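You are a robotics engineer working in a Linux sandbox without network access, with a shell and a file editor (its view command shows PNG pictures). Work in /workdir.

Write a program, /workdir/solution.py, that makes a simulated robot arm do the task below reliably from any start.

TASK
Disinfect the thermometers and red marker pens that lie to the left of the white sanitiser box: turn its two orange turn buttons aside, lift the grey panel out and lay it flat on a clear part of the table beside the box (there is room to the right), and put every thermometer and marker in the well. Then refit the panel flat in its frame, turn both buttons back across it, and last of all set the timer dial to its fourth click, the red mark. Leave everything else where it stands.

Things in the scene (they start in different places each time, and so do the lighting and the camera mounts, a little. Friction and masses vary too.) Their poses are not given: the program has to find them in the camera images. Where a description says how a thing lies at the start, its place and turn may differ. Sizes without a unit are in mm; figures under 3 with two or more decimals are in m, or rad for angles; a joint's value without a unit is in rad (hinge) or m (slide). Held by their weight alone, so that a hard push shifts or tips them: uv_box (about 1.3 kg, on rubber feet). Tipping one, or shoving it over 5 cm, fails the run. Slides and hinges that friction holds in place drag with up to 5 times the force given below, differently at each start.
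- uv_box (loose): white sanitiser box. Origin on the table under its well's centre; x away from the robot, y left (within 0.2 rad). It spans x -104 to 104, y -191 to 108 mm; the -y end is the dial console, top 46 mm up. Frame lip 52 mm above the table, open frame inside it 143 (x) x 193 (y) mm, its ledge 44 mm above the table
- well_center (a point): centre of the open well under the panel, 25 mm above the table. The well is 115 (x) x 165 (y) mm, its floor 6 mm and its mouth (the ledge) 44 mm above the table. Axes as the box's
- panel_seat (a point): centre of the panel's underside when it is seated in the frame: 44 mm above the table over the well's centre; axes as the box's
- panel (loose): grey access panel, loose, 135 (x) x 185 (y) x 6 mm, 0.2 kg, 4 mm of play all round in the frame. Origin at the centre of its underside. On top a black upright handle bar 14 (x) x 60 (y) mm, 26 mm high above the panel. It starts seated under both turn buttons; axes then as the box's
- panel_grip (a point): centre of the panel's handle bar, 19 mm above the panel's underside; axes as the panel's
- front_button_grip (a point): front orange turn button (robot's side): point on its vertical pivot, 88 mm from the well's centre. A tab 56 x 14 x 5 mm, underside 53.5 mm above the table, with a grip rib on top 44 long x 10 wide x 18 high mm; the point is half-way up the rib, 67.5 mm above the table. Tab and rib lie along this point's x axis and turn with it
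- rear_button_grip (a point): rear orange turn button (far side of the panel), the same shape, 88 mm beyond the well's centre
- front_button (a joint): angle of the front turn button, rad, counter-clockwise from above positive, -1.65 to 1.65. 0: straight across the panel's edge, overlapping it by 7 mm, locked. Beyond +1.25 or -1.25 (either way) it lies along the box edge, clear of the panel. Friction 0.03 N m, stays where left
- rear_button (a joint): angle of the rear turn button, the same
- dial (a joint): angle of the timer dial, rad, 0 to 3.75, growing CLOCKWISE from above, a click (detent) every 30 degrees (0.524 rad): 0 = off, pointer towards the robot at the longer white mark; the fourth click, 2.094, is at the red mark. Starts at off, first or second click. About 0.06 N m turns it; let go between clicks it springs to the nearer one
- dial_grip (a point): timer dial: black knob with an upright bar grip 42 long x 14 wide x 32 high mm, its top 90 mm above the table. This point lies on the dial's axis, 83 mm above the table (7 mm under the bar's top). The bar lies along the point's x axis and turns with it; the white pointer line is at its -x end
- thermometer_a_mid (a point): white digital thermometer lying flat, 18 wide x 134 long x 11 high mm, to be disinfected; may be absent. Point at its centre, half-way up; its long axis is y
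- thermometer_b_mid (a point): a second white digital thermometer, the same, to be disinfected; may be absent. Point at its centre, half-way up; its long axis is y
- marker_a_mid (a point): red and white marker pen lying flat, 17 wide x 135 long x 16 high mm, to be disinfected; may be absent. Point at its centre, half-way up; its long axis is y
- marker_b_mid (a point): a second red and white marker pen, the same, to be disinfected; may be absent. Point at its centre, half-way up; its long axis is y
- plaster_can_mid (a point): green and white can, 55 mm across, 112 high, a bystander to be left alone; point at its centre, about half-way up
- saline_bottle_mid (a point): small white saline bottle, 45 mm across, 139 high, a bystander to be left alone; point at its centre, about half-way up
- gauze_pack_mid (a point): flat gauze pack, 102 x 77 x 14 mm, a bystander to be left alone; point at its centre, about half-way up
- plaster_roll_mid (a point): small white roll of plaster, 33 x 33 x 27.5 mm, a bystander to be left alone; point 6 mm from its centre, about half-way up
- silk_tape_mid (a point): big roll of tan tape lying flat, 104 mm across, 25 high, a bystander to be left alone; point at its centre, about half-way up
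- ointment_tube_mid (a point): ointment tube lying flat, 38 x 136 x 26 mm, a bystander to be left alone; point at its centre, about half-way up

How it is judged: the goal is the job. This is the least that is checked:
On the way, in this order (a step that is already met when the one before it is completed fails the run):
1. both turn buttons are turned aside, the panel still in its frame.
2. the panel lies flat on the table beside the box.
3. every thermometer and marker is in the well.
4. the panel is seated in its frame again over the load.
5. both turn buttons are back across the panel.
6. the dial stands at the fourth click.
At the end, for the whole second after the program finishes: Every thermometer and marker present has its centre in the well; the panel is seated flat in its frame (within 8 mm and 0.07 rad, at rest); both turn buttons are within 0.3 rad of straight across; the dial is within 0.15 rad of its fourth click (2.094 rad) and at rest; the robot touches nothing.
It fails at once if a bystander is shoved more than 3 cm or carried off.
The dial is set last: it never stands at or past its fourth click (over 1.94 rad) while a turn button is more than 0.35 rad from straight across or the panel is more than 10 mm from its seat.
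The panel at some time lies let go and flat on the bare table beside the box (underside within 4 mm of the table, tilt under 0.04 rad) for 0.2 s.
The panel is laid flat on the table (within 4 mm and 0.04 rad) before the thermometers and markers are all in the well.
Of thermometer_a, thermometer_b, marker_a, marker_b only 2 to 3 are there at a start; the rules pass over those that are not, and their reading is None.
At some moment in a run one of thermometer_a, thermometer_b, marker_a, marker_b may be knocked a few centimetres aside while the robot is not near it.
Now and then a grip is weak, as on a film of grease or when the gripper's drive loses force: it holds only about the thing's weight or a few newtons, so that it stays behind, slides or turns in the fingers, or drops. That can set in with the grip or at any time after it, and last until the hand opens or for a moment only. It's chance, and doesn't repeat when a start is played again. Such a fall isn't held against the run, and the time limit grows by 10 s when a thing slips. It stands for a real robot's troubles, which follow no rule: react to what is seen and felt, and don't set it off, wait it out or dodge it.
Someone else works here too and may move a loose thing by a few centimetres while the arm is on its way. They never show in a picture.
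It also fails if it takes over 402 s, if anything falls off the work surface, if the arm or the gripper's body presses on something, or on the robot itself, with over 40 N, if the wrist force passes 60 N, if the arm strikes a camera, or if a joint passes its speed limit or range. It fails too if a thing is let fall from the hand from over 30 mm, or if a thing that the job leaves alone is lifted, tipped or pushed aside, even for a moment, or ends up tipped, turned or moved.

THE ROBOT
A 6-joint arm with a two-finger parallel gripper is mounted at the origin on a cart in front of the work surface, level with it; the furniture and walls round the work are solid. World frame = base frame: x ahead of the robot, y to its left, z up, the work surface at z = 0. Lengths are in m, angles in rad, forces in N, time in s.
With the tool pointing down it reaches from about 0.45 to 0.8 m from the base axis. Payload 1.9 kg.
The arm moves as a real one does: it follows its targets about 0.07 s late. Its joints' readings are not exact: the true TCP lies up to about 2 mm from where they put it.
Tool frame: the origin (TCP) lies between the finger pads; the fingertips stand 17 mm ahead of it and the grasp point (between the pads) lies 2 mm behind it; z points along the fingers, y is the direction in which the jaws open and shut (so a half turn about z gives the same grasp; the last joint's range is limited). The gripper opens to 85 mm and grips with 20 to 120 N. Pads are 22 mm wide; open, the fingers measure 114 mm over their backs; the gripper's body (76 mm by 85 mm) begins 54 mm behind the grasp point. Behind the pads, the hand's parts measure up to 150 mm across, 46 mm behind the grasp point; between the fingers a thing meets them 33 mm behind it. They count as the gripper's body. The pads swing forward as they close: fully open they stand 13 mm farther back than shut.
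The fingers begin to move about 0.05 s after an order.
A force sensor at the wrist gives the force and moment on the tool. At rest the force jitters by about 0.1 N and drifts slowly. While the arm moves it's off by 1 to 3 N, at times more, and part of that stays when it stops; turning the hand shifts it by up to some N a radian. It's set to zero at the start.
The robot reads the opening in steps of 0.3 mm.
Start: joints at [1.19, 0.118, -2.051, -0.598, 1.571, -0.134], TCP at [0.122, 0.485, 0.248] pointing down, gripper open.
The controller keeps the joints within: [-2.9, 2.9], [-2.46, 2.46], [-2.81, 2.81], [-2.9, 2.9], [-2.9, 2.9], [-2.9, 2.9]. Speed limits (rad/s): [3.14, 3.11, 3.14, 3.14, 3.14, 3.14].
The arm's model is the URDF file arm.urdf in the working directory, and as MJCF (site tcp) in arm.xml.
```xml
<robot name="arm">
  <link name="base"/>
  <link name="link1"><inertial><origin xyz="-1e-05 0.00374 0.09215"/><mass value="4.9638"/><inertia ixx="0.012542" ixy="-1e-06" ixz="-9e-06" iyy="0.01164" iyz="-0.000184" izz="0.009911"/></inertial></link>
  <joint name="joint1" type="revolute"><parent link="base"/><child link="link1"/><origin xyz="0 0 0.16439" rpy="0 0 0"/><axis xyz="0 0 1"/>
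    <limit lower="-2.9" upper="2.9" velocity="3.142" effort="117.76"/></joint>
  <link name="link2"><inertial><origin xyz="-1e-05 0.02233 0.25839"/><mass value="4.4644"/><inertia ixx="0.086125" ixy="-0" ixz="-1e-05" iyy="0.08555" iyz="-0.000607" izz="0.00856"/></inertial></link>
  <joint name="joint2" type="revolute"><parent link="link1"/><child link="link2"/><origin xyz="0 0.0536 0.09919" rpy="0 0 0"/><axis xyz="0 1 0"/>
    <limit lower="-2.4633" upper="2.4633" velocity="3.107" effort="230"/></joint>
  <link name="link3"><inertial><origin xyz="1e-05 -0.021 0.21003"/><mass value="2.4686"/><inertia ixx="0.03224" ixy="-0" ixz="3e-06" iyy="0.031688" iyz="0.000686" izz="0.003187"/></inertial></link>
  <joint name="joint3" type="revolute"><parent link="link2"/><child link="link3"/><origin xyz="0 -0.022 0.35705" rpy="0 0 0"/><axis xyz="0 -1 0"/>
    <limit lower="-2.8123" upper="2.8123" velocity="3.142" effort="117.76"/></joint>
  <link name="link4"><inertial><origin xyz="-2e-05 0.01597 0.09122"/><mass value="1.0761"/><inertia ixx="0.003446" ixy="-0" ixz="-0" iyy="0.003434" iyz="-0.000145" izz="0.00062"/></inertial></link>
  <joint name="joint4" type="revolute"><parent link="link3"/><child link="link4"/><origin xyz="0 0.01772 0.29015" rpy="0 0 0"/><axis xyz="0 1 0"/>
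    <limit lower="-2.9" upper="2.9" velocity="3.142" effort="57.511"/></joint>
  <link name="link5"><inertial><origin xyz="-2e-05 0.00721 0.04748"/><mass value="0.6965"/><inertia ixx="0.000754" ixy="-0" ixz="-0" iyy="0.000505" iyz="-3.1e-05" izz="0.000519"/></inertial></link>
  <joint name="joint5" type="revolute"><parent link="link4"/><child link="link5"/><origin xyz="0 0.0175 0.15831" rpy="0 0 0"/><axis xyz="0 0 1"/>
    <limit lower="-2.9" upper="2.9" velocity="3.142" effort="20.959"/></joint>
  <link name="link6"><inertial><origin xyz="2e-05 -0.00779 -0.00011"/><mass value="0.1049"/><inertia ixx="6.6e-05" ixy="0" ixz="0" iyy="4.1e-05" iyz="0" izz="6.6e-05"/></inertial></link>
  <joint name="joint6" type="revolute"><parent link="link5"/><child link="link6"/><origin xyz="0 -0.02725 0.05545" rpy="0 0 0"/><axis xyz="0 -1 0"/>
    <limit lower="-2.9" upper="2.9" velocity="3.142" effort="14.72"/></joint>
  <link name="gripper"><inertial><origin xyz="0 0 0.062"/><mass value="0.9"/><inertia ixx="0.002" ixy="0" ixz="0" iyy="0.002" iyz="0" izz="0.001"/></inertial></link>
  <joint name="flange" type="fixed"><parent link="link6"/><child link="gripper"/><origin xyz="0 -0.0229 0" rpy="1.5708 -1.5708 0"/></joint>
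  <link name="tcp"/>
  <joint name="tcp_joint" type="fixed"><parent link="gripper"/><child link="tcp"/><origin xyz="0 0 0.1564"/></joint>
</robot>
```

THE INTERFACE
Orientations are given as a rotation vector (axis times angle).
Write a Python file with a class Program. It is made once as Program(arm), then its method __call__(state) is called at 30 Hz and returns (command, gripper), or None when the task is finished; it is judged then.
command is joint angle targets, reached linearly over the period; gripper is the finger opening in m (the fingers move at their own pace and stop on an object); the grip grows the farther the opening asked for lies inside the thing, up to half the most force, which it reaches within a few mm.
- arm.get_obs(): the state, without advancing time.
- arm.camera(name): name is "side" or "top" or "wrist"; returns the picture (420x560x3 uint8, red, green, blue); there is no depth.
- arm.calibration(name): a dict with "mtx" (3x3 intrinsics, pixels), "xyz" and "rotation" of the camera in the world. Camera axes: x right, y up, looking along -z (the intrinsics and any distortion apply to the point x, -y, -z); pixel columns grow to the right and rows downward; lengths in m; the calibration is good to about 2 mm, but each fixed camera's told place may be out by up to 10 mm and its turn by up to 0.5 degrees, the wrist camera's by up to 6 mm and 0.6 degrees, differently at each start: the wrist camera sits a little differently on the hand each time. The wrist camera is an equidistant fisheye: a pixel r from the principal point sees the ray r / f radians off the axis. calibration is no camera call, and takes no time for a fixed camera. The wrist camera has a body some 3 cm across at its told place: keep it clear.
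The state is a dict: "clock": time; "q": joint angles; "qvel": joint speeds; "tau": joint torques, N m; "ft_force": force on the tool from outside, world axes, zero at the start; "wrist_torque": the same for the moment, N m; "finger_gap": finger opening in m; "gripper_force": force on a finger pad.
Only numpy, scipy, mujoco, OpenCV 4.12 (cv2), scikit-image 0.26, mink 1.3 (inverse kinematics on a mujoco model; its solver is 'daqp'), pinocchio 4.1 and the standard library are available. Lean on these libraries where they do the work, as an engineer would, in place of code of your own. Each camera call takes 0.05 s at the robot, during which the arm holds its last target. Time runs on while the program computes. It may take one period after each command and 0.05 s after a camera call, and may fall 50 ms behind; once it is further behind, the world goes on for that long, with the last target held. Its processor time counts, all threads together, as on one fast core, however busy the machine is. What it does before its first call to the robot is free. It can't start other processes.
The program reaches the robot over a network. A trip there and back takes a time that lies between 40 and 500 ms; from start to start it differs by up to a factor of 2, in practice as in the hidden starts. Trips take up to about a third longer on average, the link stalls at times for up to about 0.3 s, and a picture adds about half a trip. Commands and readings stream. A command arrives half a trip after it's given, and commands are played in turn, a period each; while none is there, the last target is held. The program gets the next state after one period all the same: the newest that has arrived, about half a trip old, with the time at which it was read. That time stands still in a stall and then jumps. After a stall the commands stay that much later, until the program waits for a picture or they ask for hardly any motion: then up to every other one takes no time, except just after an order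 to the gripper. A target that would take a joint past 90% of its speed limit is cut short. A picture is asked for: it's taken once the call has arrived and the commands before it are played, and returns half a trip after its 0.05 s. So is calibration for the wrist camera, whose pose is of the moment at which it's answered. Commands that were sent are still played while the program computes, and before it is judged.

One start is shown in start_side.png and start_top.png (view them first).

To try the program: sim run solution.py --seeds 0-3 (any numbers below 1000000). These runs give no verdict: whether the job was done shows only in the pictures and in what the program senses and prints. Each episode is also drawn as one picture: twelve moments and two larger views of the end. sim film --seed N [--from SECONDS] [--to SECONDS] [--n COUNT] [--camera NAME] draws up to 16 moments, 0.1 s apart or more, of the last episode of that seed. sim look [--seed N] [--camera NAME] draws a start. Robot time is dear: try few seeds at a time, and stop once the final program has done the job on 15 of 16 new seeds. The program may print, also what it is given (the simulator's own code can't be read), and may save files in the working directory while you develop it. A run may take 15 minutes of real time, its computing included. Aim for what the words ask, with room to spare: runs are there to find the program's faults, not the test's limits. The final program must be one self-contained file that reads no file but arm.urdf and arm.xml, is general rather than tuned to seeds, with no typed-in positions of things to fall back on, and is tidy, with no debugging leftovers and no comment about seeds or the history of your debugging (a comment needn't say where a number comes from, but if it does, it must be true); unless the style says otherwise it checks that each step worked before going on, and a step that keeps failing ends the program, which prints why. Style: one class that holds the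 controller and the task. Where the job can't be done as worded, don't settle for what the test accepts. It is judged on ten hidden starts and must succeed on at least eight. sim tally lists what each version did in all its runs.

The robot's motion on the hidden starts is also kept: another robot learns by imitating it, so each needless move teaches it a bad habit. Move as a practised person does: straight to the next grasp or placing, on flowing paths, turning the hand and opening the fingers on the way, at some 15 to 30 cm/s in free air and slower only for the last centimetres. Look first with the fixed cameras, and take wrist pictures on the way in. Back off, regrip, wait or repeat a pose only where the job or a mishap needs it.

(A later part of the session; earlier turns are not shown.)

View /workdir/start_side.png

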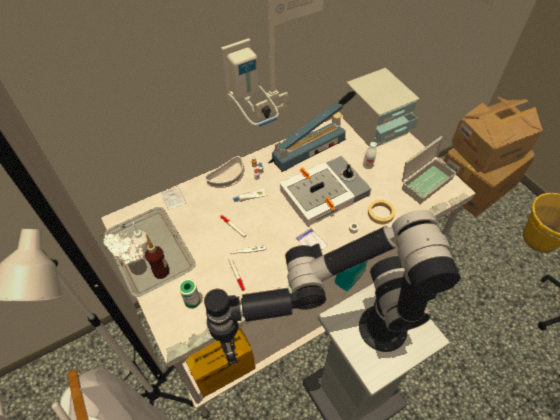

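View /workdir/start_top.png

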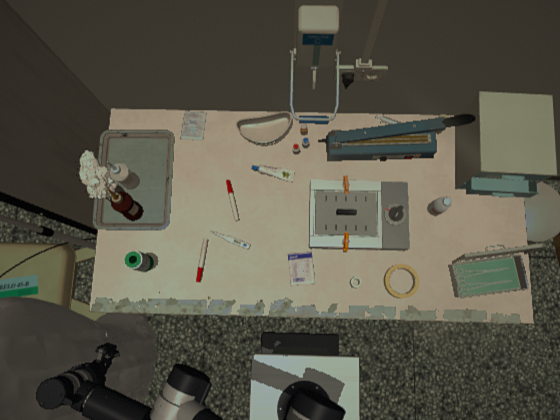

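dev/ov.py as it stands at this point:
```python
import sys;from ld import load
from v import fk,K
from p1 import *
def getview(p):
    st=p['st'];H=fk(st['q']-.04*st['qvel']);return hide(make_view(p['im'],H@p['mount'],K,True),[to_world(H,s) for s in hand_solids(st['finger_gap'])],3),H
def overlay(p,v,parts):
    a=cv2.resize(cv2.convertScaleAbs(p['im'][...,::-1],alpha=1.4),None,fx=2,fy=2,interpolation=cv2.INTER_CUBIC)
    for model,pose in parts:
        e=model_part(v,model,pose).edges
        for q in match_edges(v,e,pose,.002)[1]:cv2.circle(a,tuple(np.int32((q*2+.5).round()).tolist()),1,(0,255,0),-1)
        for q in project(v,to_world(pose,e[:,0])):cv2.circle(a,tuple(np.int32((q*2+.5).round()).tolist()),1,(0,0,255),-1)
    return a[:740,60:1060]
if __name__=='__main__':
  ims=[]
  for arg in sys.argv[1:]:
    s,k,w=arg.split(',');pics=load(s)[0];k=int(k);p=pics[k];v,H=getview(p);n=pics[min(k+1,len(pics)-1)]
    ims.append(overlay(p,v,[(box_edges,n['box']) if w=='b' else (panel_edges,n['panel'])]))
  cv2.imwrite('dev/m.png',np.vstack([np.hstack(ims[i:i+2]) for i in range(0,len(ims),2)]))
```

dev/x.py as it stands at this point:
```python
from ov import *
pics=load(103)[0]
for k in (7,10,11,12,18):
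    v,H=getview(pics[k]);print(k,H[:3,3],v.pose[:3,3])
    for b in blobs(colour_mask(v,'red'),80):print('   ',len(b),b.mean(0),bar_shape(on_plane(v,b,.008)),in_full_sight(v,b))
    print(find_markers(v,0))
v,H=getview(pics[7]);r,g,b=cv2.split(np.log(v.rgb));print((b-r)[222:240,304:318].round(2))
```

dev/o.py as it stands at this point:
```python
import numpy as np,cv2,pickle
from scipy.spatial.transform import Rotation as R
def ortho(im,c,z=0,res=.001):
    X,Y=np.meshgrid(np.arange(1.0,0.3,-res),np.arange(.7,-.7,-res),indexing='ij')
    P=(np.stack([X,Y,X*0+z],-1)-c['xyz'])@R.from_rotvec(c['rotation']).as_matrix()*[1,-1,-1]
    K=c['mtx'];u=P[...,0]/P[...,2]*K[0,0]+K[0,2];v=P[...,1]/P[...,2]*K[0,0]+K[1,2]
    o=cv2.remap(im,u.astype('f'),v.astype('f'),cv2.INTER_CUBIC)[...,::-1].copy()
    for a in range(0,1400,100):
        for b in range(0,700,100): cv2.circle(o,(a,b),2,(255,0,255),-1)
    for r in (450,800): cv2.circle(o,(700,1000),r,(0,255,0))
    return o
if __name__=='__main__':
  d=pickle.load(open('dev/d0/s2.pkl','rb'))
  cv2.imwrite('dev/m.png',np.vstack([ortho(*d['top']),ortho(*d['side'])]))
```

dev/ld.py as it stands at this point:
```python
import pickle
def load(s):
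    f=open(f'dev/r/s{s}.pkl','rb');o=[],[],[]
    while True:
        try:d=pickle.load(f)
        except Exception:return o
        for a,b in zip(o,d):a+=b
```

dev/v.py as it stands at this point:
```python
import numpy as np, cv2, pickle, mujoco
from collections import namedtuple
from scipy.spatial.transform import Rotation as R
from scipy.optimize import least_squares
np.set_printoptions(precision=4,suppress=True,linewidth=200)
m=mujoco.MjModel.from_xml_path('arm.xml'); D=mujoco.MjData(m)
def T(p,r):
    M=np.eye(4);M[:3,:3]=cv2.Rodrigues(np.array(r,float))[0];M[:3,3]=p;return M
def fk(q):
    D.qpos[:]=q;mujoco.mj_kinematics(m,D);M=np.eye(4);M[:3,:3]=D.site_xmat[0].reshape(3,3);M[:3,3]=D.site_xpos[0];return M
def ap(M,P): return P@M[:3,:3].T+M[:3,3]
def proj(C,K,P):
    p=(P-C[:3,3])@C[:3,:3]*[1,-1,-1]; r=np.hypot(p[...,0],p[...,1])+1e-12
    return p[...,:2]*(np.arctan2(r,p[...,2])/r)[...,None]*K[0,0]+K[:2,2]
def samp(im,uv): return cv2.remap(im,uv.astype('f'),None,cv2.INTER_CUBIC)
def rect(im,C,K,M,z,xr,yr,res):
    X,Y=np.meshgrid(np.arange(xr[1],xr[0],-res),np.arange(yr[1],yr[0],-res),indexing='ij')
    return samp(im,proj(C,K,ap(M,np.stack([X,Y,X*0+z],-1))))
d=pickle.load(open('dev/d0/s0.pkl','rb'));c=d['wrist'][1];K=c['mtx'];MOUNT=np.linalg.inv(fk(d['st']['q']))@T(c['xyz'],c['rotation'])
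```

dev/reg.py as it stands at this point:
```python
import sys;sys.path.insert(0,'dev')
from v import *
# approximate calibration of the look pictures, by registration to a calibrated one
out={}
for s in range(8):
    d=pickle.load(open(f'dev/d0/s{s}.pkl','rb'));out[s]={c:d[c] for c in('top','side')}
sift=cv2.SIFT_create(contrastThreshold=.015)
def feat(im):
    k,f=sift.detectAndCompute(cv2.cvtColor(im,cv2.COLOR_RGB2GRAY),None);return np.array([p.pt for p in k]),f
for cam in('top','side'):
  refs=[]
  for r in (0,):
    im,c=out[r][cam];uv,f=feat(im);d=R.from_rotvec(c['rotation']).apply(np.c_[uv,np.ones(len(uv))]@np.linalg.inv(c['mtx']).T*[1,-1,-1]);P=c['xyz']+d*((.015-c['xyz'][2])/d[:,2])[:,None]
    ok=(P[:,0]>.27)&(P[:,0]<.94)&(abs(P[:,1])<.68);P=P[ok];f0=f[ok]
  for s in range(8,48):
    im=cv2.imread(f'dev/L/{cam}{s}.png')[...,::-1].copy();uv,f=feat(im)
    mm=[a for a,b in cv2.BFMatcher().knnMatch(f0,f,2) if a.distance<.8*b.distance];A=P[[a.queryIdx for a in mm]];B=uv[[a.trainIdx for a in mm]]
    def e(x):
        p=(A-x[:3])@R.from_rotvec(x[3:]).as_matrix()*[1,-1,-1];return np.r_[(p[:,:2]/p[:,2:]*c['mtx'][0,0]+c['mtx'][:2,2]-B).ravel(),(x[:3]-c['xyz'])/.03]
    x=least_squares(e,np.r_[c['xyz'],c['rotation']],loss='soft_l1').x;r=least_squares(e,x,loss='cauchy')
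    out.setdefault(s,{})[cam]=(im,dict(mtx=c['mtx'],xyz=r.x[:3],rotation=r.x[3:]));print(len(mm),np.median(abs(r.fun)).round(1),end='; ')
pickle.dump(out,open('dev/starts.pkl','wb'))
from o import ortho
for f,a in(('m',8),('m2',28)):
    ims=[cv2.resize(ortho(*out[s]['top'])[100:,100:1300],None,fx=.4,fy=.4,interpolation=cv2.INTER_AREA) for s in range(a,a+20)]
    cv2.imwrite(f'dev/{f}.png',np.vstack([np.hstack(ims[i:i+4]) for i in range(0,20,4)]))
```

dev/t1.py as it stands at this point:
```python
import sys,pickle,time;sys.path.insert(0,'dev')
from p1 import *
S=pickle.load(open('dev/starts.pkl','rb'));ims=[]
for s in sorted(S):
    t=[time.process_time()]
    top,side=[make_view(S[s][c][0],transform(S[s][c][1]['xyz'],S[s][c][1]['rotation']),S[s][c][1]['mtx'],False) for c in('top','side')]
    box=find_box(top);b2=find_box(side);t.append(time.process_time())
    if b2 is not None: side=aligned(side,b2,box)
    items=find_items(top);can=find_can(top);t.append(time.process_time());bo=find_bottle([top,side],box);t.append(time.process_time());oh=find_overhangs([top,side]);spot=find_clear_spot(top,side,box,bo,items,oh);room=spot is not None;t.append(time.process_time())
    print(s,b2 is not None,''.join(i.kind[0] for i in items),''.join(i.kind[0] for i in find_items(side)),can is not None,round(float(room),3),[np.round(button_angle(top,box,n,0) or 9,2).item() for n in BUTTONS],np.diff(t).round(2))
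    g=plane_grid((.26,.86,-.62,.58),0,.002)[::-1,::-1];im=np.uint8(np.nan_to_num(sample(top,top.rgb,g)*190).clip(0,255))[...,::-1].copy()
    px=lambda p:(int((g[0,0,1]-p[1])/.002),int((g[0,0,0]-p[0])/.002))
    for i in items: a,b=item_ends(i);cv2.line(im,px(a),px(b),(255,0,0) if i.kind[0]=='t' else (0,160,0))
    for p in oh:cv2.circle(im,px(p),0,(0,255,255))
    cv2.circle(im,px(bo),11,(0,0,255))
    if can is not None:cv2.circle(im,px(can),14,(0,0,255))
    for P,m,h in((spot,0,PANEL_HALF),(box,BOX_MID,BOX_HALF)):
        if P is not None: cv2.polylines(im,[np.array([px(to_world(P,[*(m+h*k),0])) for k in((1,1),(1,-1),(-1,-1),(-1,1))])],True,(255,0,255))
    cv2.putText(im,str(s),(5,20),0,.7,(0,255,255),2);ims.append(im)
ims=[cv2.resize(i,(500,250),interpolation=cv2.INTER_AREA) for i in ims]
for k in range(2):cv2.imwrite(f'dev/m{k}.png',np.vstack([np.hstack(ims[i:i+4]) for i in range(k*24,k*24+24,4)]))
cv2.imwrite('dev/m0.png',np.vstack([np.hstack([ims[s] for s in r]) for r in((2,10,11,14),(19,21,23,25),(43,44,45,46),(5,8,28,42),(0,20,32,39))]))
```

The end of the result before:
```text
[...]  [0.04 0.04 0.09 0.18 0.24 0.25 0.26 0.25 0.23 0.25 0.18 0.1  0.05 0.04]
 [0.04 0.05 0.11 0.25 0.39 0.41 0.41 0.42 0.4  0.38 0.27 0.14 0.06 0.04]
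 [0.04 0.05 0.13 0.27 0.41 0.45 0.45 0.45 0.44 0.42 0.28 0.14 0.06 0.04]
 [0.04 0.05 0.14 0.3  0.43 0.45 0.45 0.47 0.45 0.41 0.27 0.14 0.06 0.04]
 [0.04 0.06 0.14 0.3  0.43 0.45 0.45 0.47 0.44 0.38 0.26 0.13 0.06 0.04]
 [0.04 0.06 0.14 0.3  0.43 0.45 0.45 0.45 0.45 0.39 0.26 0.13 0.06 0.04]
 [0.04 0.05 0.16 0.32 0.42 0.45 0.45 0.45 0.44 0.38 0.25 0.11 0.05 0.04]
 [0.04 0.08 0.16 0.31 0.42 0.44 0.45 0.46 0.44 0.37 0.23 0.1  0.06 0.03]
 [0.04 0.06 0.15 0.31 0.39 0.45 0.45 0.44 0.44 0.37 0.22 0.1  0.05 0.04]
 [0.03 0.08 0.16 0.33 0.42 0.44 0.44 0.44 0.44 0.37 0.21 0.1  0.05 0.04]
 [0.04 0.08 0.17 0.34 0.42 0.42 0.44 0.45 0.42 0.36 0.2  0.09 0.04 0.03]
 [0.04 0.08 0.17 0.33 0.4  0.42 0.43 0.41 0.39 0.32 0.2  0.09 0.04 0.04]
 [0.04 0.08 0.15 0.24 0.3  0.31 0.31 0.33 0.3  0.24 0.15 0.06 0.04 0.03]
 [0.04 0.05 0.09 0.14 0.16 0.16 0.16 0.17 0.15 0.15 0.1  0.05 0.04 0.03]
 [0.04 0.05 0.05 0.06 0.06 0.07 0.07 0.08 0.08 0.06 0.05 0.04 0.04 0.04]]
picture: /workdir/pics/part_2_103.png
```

```bash
cd /workdir && cat > dev/x.py <<'E'
from ov import *
pics=load(103)[0]
v,H=getview(pics[10]);print((v.rgb[178:246:4,287]*100).round());
P,M=pics[3]['top'];top=make_view(pics[0]['im'],P,M,False)
a=cv2.resize(pics[0]['im'][130:330,360:560,::-1],None,fx=4,fy=4,interpolation=cv2.INTER_CUBIC)
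pan=pics[7]['panel']
for z,c in((0,(255,0,255)),(.115,(0,0,255))):
    q=(project(top,to_world(pan,[[*(PANEL_HALF*k),z] for k in((1,1),(1,-1),(-1,-1),(-1,1))]))-(360,130))*4+1.5
    cv2.polylines(a,[np.int32(q)],True,c)
b=cv2.resize(pics[16]['im'][...,::-1],(1066,800))
cv2.imwrite('dev/m.png',np.hstack([a,b]))
E
python3 dev/x.py
```

View /workdir/dev/m.png

```text
[[72. 72. 73.]
 [59. 32. 32.]
 [59. 28. 29.]
 [59. 28. 29.]
 [58. 28. 29.]
 [50. 27. 28.]
 [47. 27. 27.]
 [47. 28. 28.]
 [47. 28. 28.]
 [47. 28. 28.]
 [48. 29. 29.]
 [48. 29. 29.]
 [48. 29. 29.]
 [49. 29. 30.]
 [49. 29. 30.]
 [75. 33. 34.]
 [75. 34. 34.]]
```

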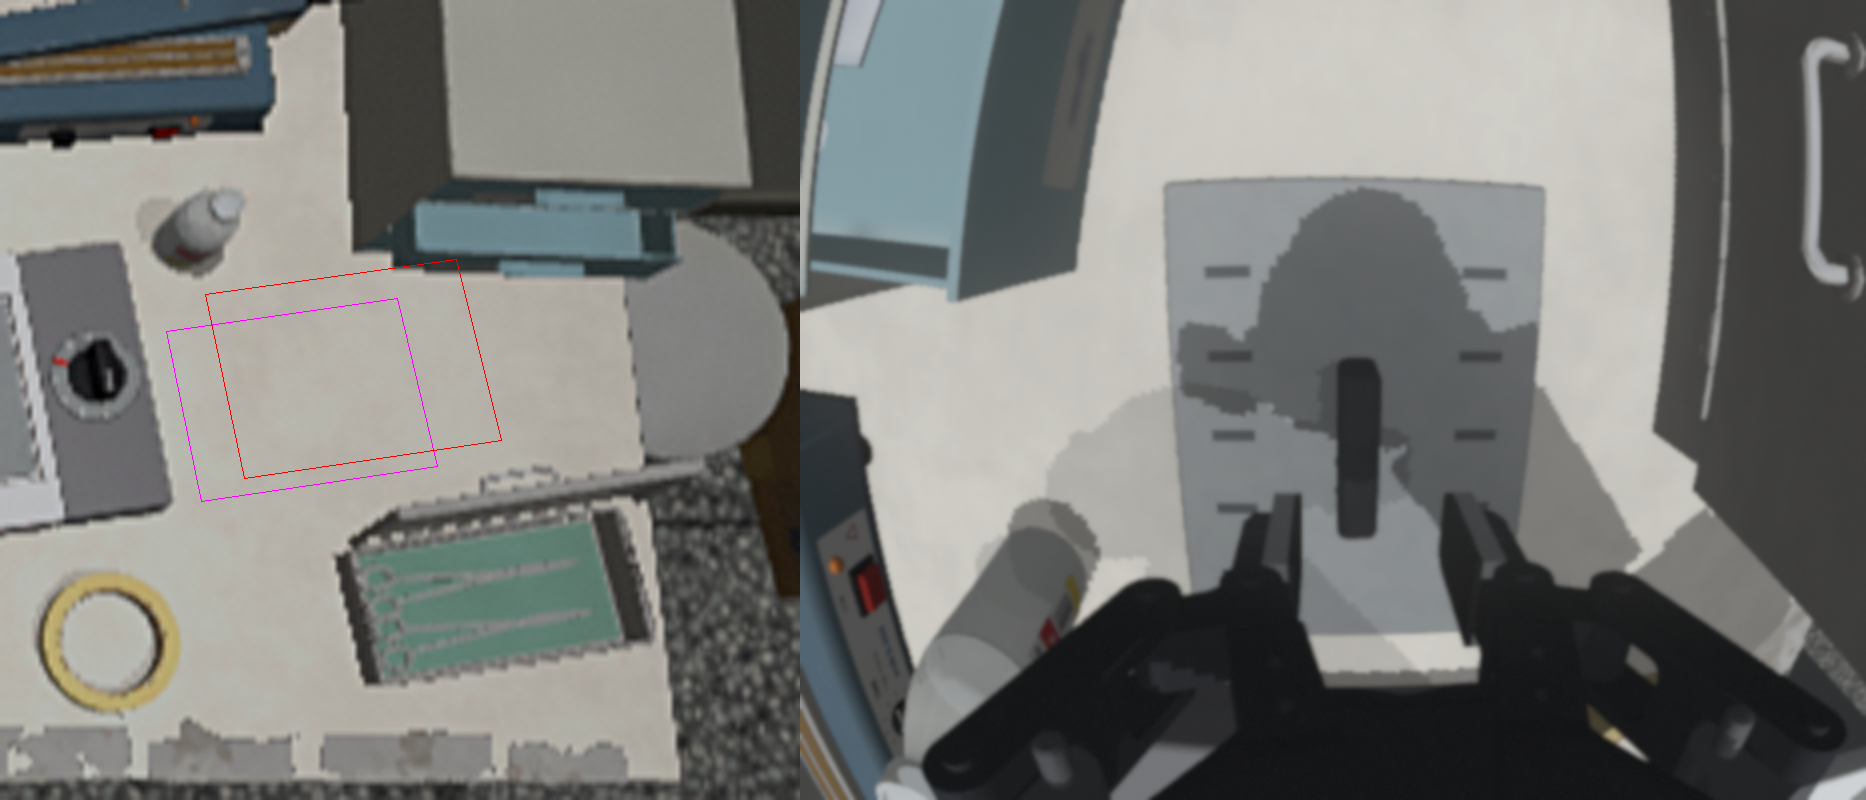

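```bash
cd /workdir && cat > dev/x.py <<'E'
from ov import *
import pickle
S=pickle.load(open('dev/starts.pkl','rb'))
print(S[0]['top'][1],S[0]['side'][1])
ims=[]
for s in (103,102,100,101,25):
    pics=load(s)[0];row=[]
    for k,sl in((0,np.s_[130:250,430:550]),(1,np.s_[60:180,320:440])):
        v=make_view(pics[k]['im'],np.eye(4),np.eye(3),False);c=v.rgb
        sat=np.ptp(c,axis=-1)/c.max(-1)
        m=np.zeros_like(pics[k]['im']);m[sat>.1]=(255,0,0);m[sat>.17]=255;m[c.max(-1)<.3]=(0,255,0)
        row+=[cv2.resize(x[sl],None,fx=3,fy=3,interpolation=0) for x in (pics[k]['im'][...,::-1],m)]
    ims.append(np.vstack(row))
cv2.imwrite('dev/m.png',np.hstack(ims))
E
python3 dev/x.py
```

View /workdir/dev/m.png

```text
{'mtx': array([[450.1089,   0.    , 284.4224],
       [  0.    , 450.1089, 216.0127],
       [  0.    ,   0.    ,   1.    ]]), 'xyz': array([0.2928, 0.0841, 1.3646]), 'rotation': array([ 0.1661, -0.1684, -1.5713])} {'mtx': array([[463.2821,   0.    , 282.2055],
       [  0.    , 463.2821, 207.6538],
       [  0.    ,   0.    ,   1.    ]]), 'xyz': array([-0.3449,  0.5925,  1.47  ]), 'rotation': array([ 0.3856, -0.669 , -2.0465])}
```

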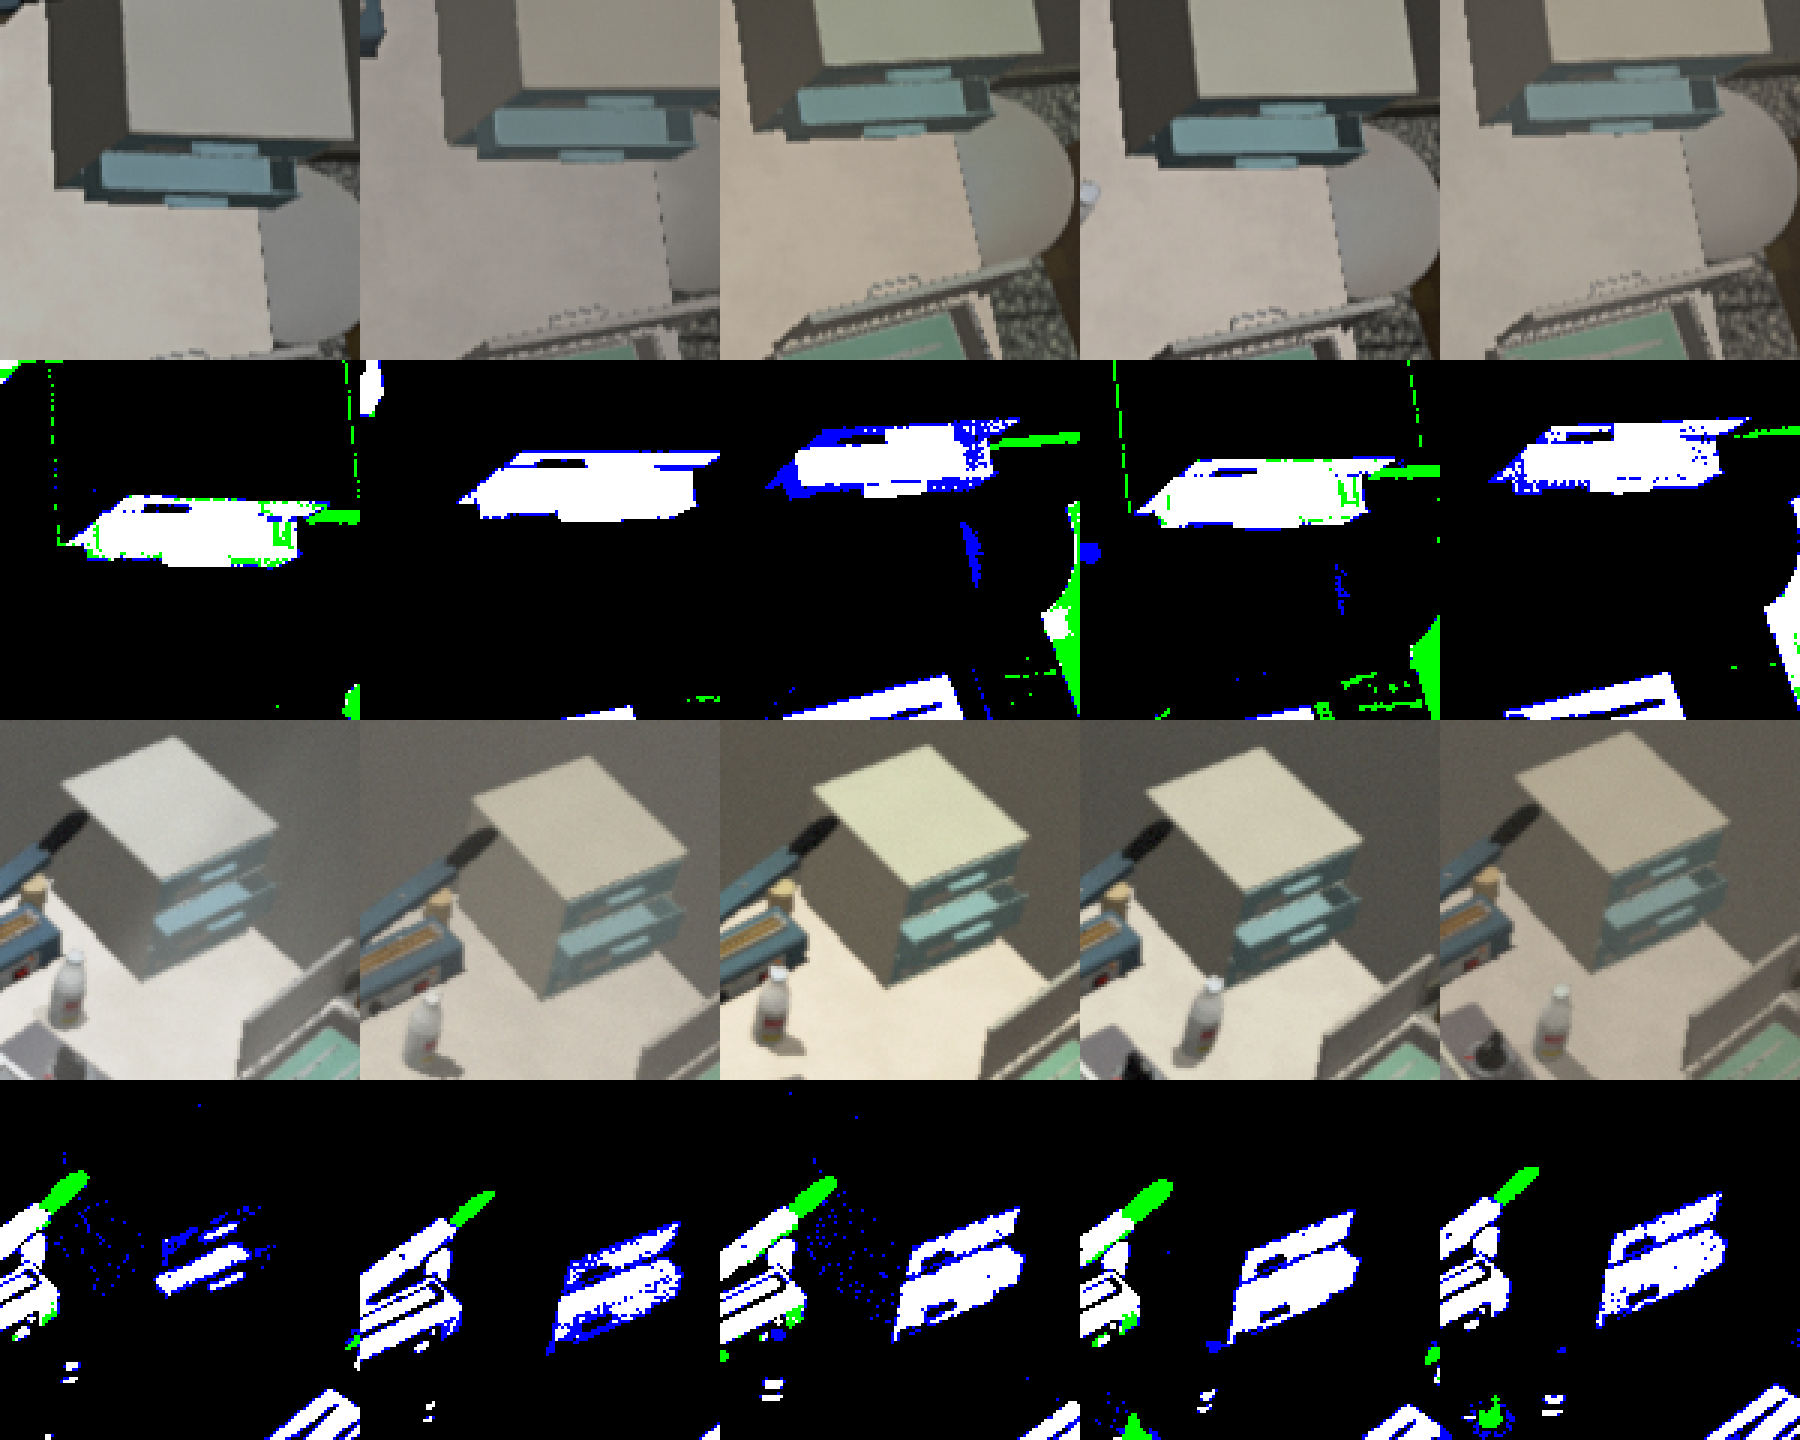

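```bash
cd /workdir && time sim look --seed 103 --camera side; ls -t pics | head -3; ls dev/L | head -3; sim look --help
```

```text
picture: /workdir/pics/look_91.png
look_91.png
part_2_103.png
film_37_103.png
side10.png
side11.png
side12.png
usage: sim look [-h] [--seed SEED] [--camera CAMERA]

options:
  -h, --help       show this help message and exit
  --seed SEED
  --camera CAMERA

real	0m1.395s
user	0m0.029s
sys	0m0.004s
```

```bash
cd /workdir && for s in $(seq 48 179); do for c in top side; do f=$(sim look --seed $s --camera $c | sed 's/picture: //'); mv $f dev/L/$c$s.png; done; done; sed -i 's/range(8,48)/range(8,180)/; /^from o import/,$d' dev/reg.py; python3 dev/reg.py | tr ';' '\n' | awk '$1<14||$2>1' | wc -l; python3 - <<'E'
import cv2,sys,numpy as np
sys.path.insert(0,'dev')
from ld import load
a=cv2.imread('dev/L/side103.png');b=load(103)[0][1]['im'][...,::-1];print(np.abs(a.astype(int)-b).mean(),a[110:130,380:400].mean(),b[110:130,380:400].mean())
E
python3 dev/t1.py 2>&1| awk '{printf "%s:%s/%s%s ",$1,$3,$4,($2=="True"?"":"!")}'
```

```text
68
1.9781505102040817 143.66583333333332 143.72
0:ttm/True 1:tmm/mm 2:tmm/mm 3:tmm/mm 4:tm/m 5:ttm/m 6:tm/tm 7:tmm/mm 8:ttm/m 9:ttm/m 10:ttm/m 11:ttm/m 12:tm/m 13:ttm/tm 14:tmm/mm 15:tmm/tmm 16:ttm/m 17:tmm/mm 18:ttm/m 19:mm/m 20:tmm/tmm 21:ttm/m 22:ttm/m 23:ttm/tm 24:mm/mm 25:mm/mm 26:tm/m 27:ttm/ttm 28:tmm/mm 29:tt/True 30:ttm/m 31:tm/m 32:tt/True 33:tm/m 34:tmm/mm 35:tmm/ttm 36:tmm/mm 37:tt/m 38:ttm/m 39:tm/m 40:tt/t 41:tm/m 42:ttm/tm 43:ttm/m 44:tm/m 45:tt/tt 46:tm/m 47:tmm/mm 48:tm/m 49:tmm/mm 50:tm/tm 51:tt/t 52:tm/True 53:tm/tm 54:ttmm/m 55:tmm/m 56:tm/tm 57:tmm/mm 58:tm/tm 59:mm/mm 60:ttm/tm 61:tt/t 62:ttm/ttm 63:tmm/tmm 64:mm/mm 65:tm/m 66:tm/m 67:mmm/mm 68:tt/t 69:tmm/m 70:tmm/mm Traceback:recent/call! File:line/8,! if:is/not! ~~~~~~~^^^^^^^^^^^^^:/! File:line/784,! return:3]/-! ~~~~^^^^^^^:/! TypeError::object/is!
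```

```bash
cd /workdir && cat > dev/reg.py <<'E'
import sys;sys.path.insert(0,'dev')
from v import *
out={}
for s in range(8):
    d=pickle.load(open(f'dev/d0/s{s}.pkl','rb'));out[s]={c:d[c] for c in('top','side')}
sift=cv2.SIFT_create(contrastThreshold=.015)
def feat(im):
    k,f=sift.detectAndCompute(cv2.cvtColor(im,cv2.COLOR_RGB2GRAY),None);return np.array([p.pt for p in k]),f
for cam in('top','side'):
  refs=[]
  for r in range(8):
    im,c=out[r][cam];uv,f=feat(im);d=R.from_rotvec(c['rotation']).apply(np.c_[uv,np.ones(len(uv))]@np.linalg.inv(c['mtx']).T*[1,-1,-1]);P=c['xyz']+d*((.015-c['xyz'][2])/d[:,2])[:,None]
    ok=(P[:,0]>.27)&(P[:,0]<.94)&(abs(P[:,1])<.68);refs.append((P[ok],f[ok]))
  x0=np.mean([np.r_[out[r][cam][1]['xyz'],out[r][cam][1]['rotation']] for r in range(8)],0)
  for s in range(8,180):
    im=cv2.imread(f'dev/L/{cam}{s}.png')[...,::-1].copy();uv,f=feat(im);A=[];B=[]
    for P,f0 in refs:
        mm=[a for a,b in cv2.BFMatcher().knnMatch(f0,f,2) if a.distance<.7*b.distance];A+=[P[a.queryIdx] for a in mm];B+=[uv[a.trainIdx] for a in mm]
    A=np.array(A);B=np.array(B)
    def e(x):
        p=(A-x[:3])@R.from_rotvec(x[3:]).as_matrix()*[1,-1,-1];return np.r_[(p[:,:2]/p[:,2:]*c['mtx'][0,0]+c['mtx'][:2,2]-B).ravel(),(x[:3]-x0[:3])/.01]
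    x=x0
    for fs in(30,10,3):r=least_squares(e,x,loss='cauchy',f_scale=fs);x=r.x
    out.setdefault(s,{})[cam]=(im,dict(mtx=c['mtx'],xyz=r.x[:3],rotation=r.x[3:]))
    if np.median(abs(r.fun))>3 or abs(x-x0)[:3].max()>.1:print(cam,s,len(A),np.median(abs(r.fun)).round(1),(x-x0)[:3])
pickle.dump(out,open('dev/starts.pkl','wb'))
E
python3 dev/reg.py
cat > dev/t4.py <<'E'
from ov import *
import pickle
S=pickle.load(open('dev/starts.pkl','rb'))
def views(s):return [make_view(S[s][c][0],transform(S[s][c][1]['xyz'],S[s][c][1]['rotation']),S[s][c][1]['mtx'],False) for c in('top','side')]
if __name__=='__main__':
  ims=[];allp=[]
  for s in sorted(S):
    top,side=views(s);box=find_box(top);items=find_items(top);k=''.join(i.kind[0] for i in items)
    print(f"{s}:{k}"+('!!' if k not in('tt','mm','tm','ttm','tmm') else '')+(' NOBOX' if box is None else '')+(' noside' if find_box(side) is None else '')+(' nocan' if find_can(top) is None else ''),end=' ')
    g=plane_grid((.28,.80,-.0,.62),0,.0025)[::-1,::-1];im=np.uint8(np.nan_to_num(sample(top,top.rgb,g)*200).clip(0,255))[...,::-1].copy()
    px=lambda p:(int((g[0,0,1]-p[1])/.0025),int((g[0,0,0]-p[0])/.0025))
    for i in items: cv2.circle(im,px(i.centre),4,(255,0,255) if i.kind[0]=='t' else (0,200,0),-1);allp.append([*i.centre[:2],np.hypot(*i.centre[:2])])
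    cv2.putText(im,f'{s} {k}',(5,15),0,.55,(0,255,255),2)
    if len(k)!=3 or k=='mmm':ims.append(im)
  print(np.percentile(allp,[0,1,99,100],axis=0),len(ims))
  while len(ims)%48:ims.append(ims[0]*0)
  for k in range(len(ims)//48):cv2.imwrite(f'dev/m{k}.png',np.vstack([np.hstack(ims[i:i+8]) for i in range(k*48,k*48+48,8)]))
E
python3 dev/t4.py
```

View /workdir/dev/m0.png

View /workdir/dev/m1.png

```text
side 111 195 3.3 [ 0.0136  0.0094 -0.0084]
side 151 123 3.8 [-0.0204  0.0415 -0.0356]
side 154 193 4.5 [-0.0101  0.0484 -0.0431]
side 156 311 3.5 [ 0.0153  0.0533 -0.0692]
0:ttm 1:tmm 2:tmm 3:tmm 4:tm 5:ttm 6:tm 7:tmm 8:ttm 9:ttm 10:ttm 11:ttm 12:tm 13:ttm 14:tmm 15:tmm 16:ttm 17:tmm 18:ttm 19:mm 20:tmm 21:ttm 22:ttm 23:ttm 24:mm 25:mm 26:tm 27:ttm 28:tmm 29:tt 30:ttm 31:tm 32:tt 33:tm 34:tmm 35:tmm 36:tmm 37:tt 38:ttm 39:tm 40:tt 41:tm 42:ttm 43:ttm 44:tm 45:tt 46:tm 47:tmm 48:tm 49:tmm 50:tm 51:tt 52:tm 53:tm 54:ttmm!! 55:tmm 56:tm 57:tmm 58:tm 59:mm 60:ttm 61:tt 62:ttm 63:tmm 64:mm 65:tm 66:tm 67:mmm!! 68:tt 69:tmm 70:tmm 71:mm NOBOX 72:tmm 73:tm 74:tmm 75:tmm 76:mm 77:mm 78:tmm 79:ttm NOBOX 80:mm 81:ttm 82:ttm 83:tmmm!! 84:tmm 85:ttm 86:ttm 87:ttm 88:tm 89:tmm 90:ttm 91:tmm 92:ttmm!! 93:tm 94:ttm 95:ttm 96:tmm 97:tm 98:tm 99:tmm 100:ttm 101:tmm 102:tm 103:tmm 104:ttm 105:tt 106:tm 107:tm 108:tmmm!! 109:ttm 110:ttmm!! 111:tt 112:tm 113:tmm 114:tmm 115:tmm 116:tm 117:ttm 118:tmm 119:tm 120:tmm 121:ttm 122:tm 123:ttmm!! 124:ttm 125:tmmm!! 126:tmmm!! 127:tt 128:mm 129:tmm 130:tmm 131:tm 132:tt 133:ttm 134:tm 135:ttmm!! 136:tt 137:tm 138:tmm 139:ttm 140:tmm 141:tmm 142:tm 143:tmm 144:tmm 145:tmm 146:ttm 147:tm 148:tmm 149:tmm 150:ttm 151:tt 152:tt 153:tmm 154:tmm 155:tm 156:tm 157:tm 158:tm 159:tt 160:ttm 161:tm 162:ttm 163:ttm 164:tmm 165:mm 166:ttm 167:ttm 168:tmm 169:tmm 170:mm 171:tmm 172:tm 173:tmmm!! 174:tmm 175:tm 176:tmm 177:tmm 178:ttm 179:tmm [[0.3004 0.1658 0.423 ]
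 [0.3207 0.1747 0.4324]
 [0.6663 0.5634 0.8051]
 [0.6945 0.5785 0.816 ]] 81
```

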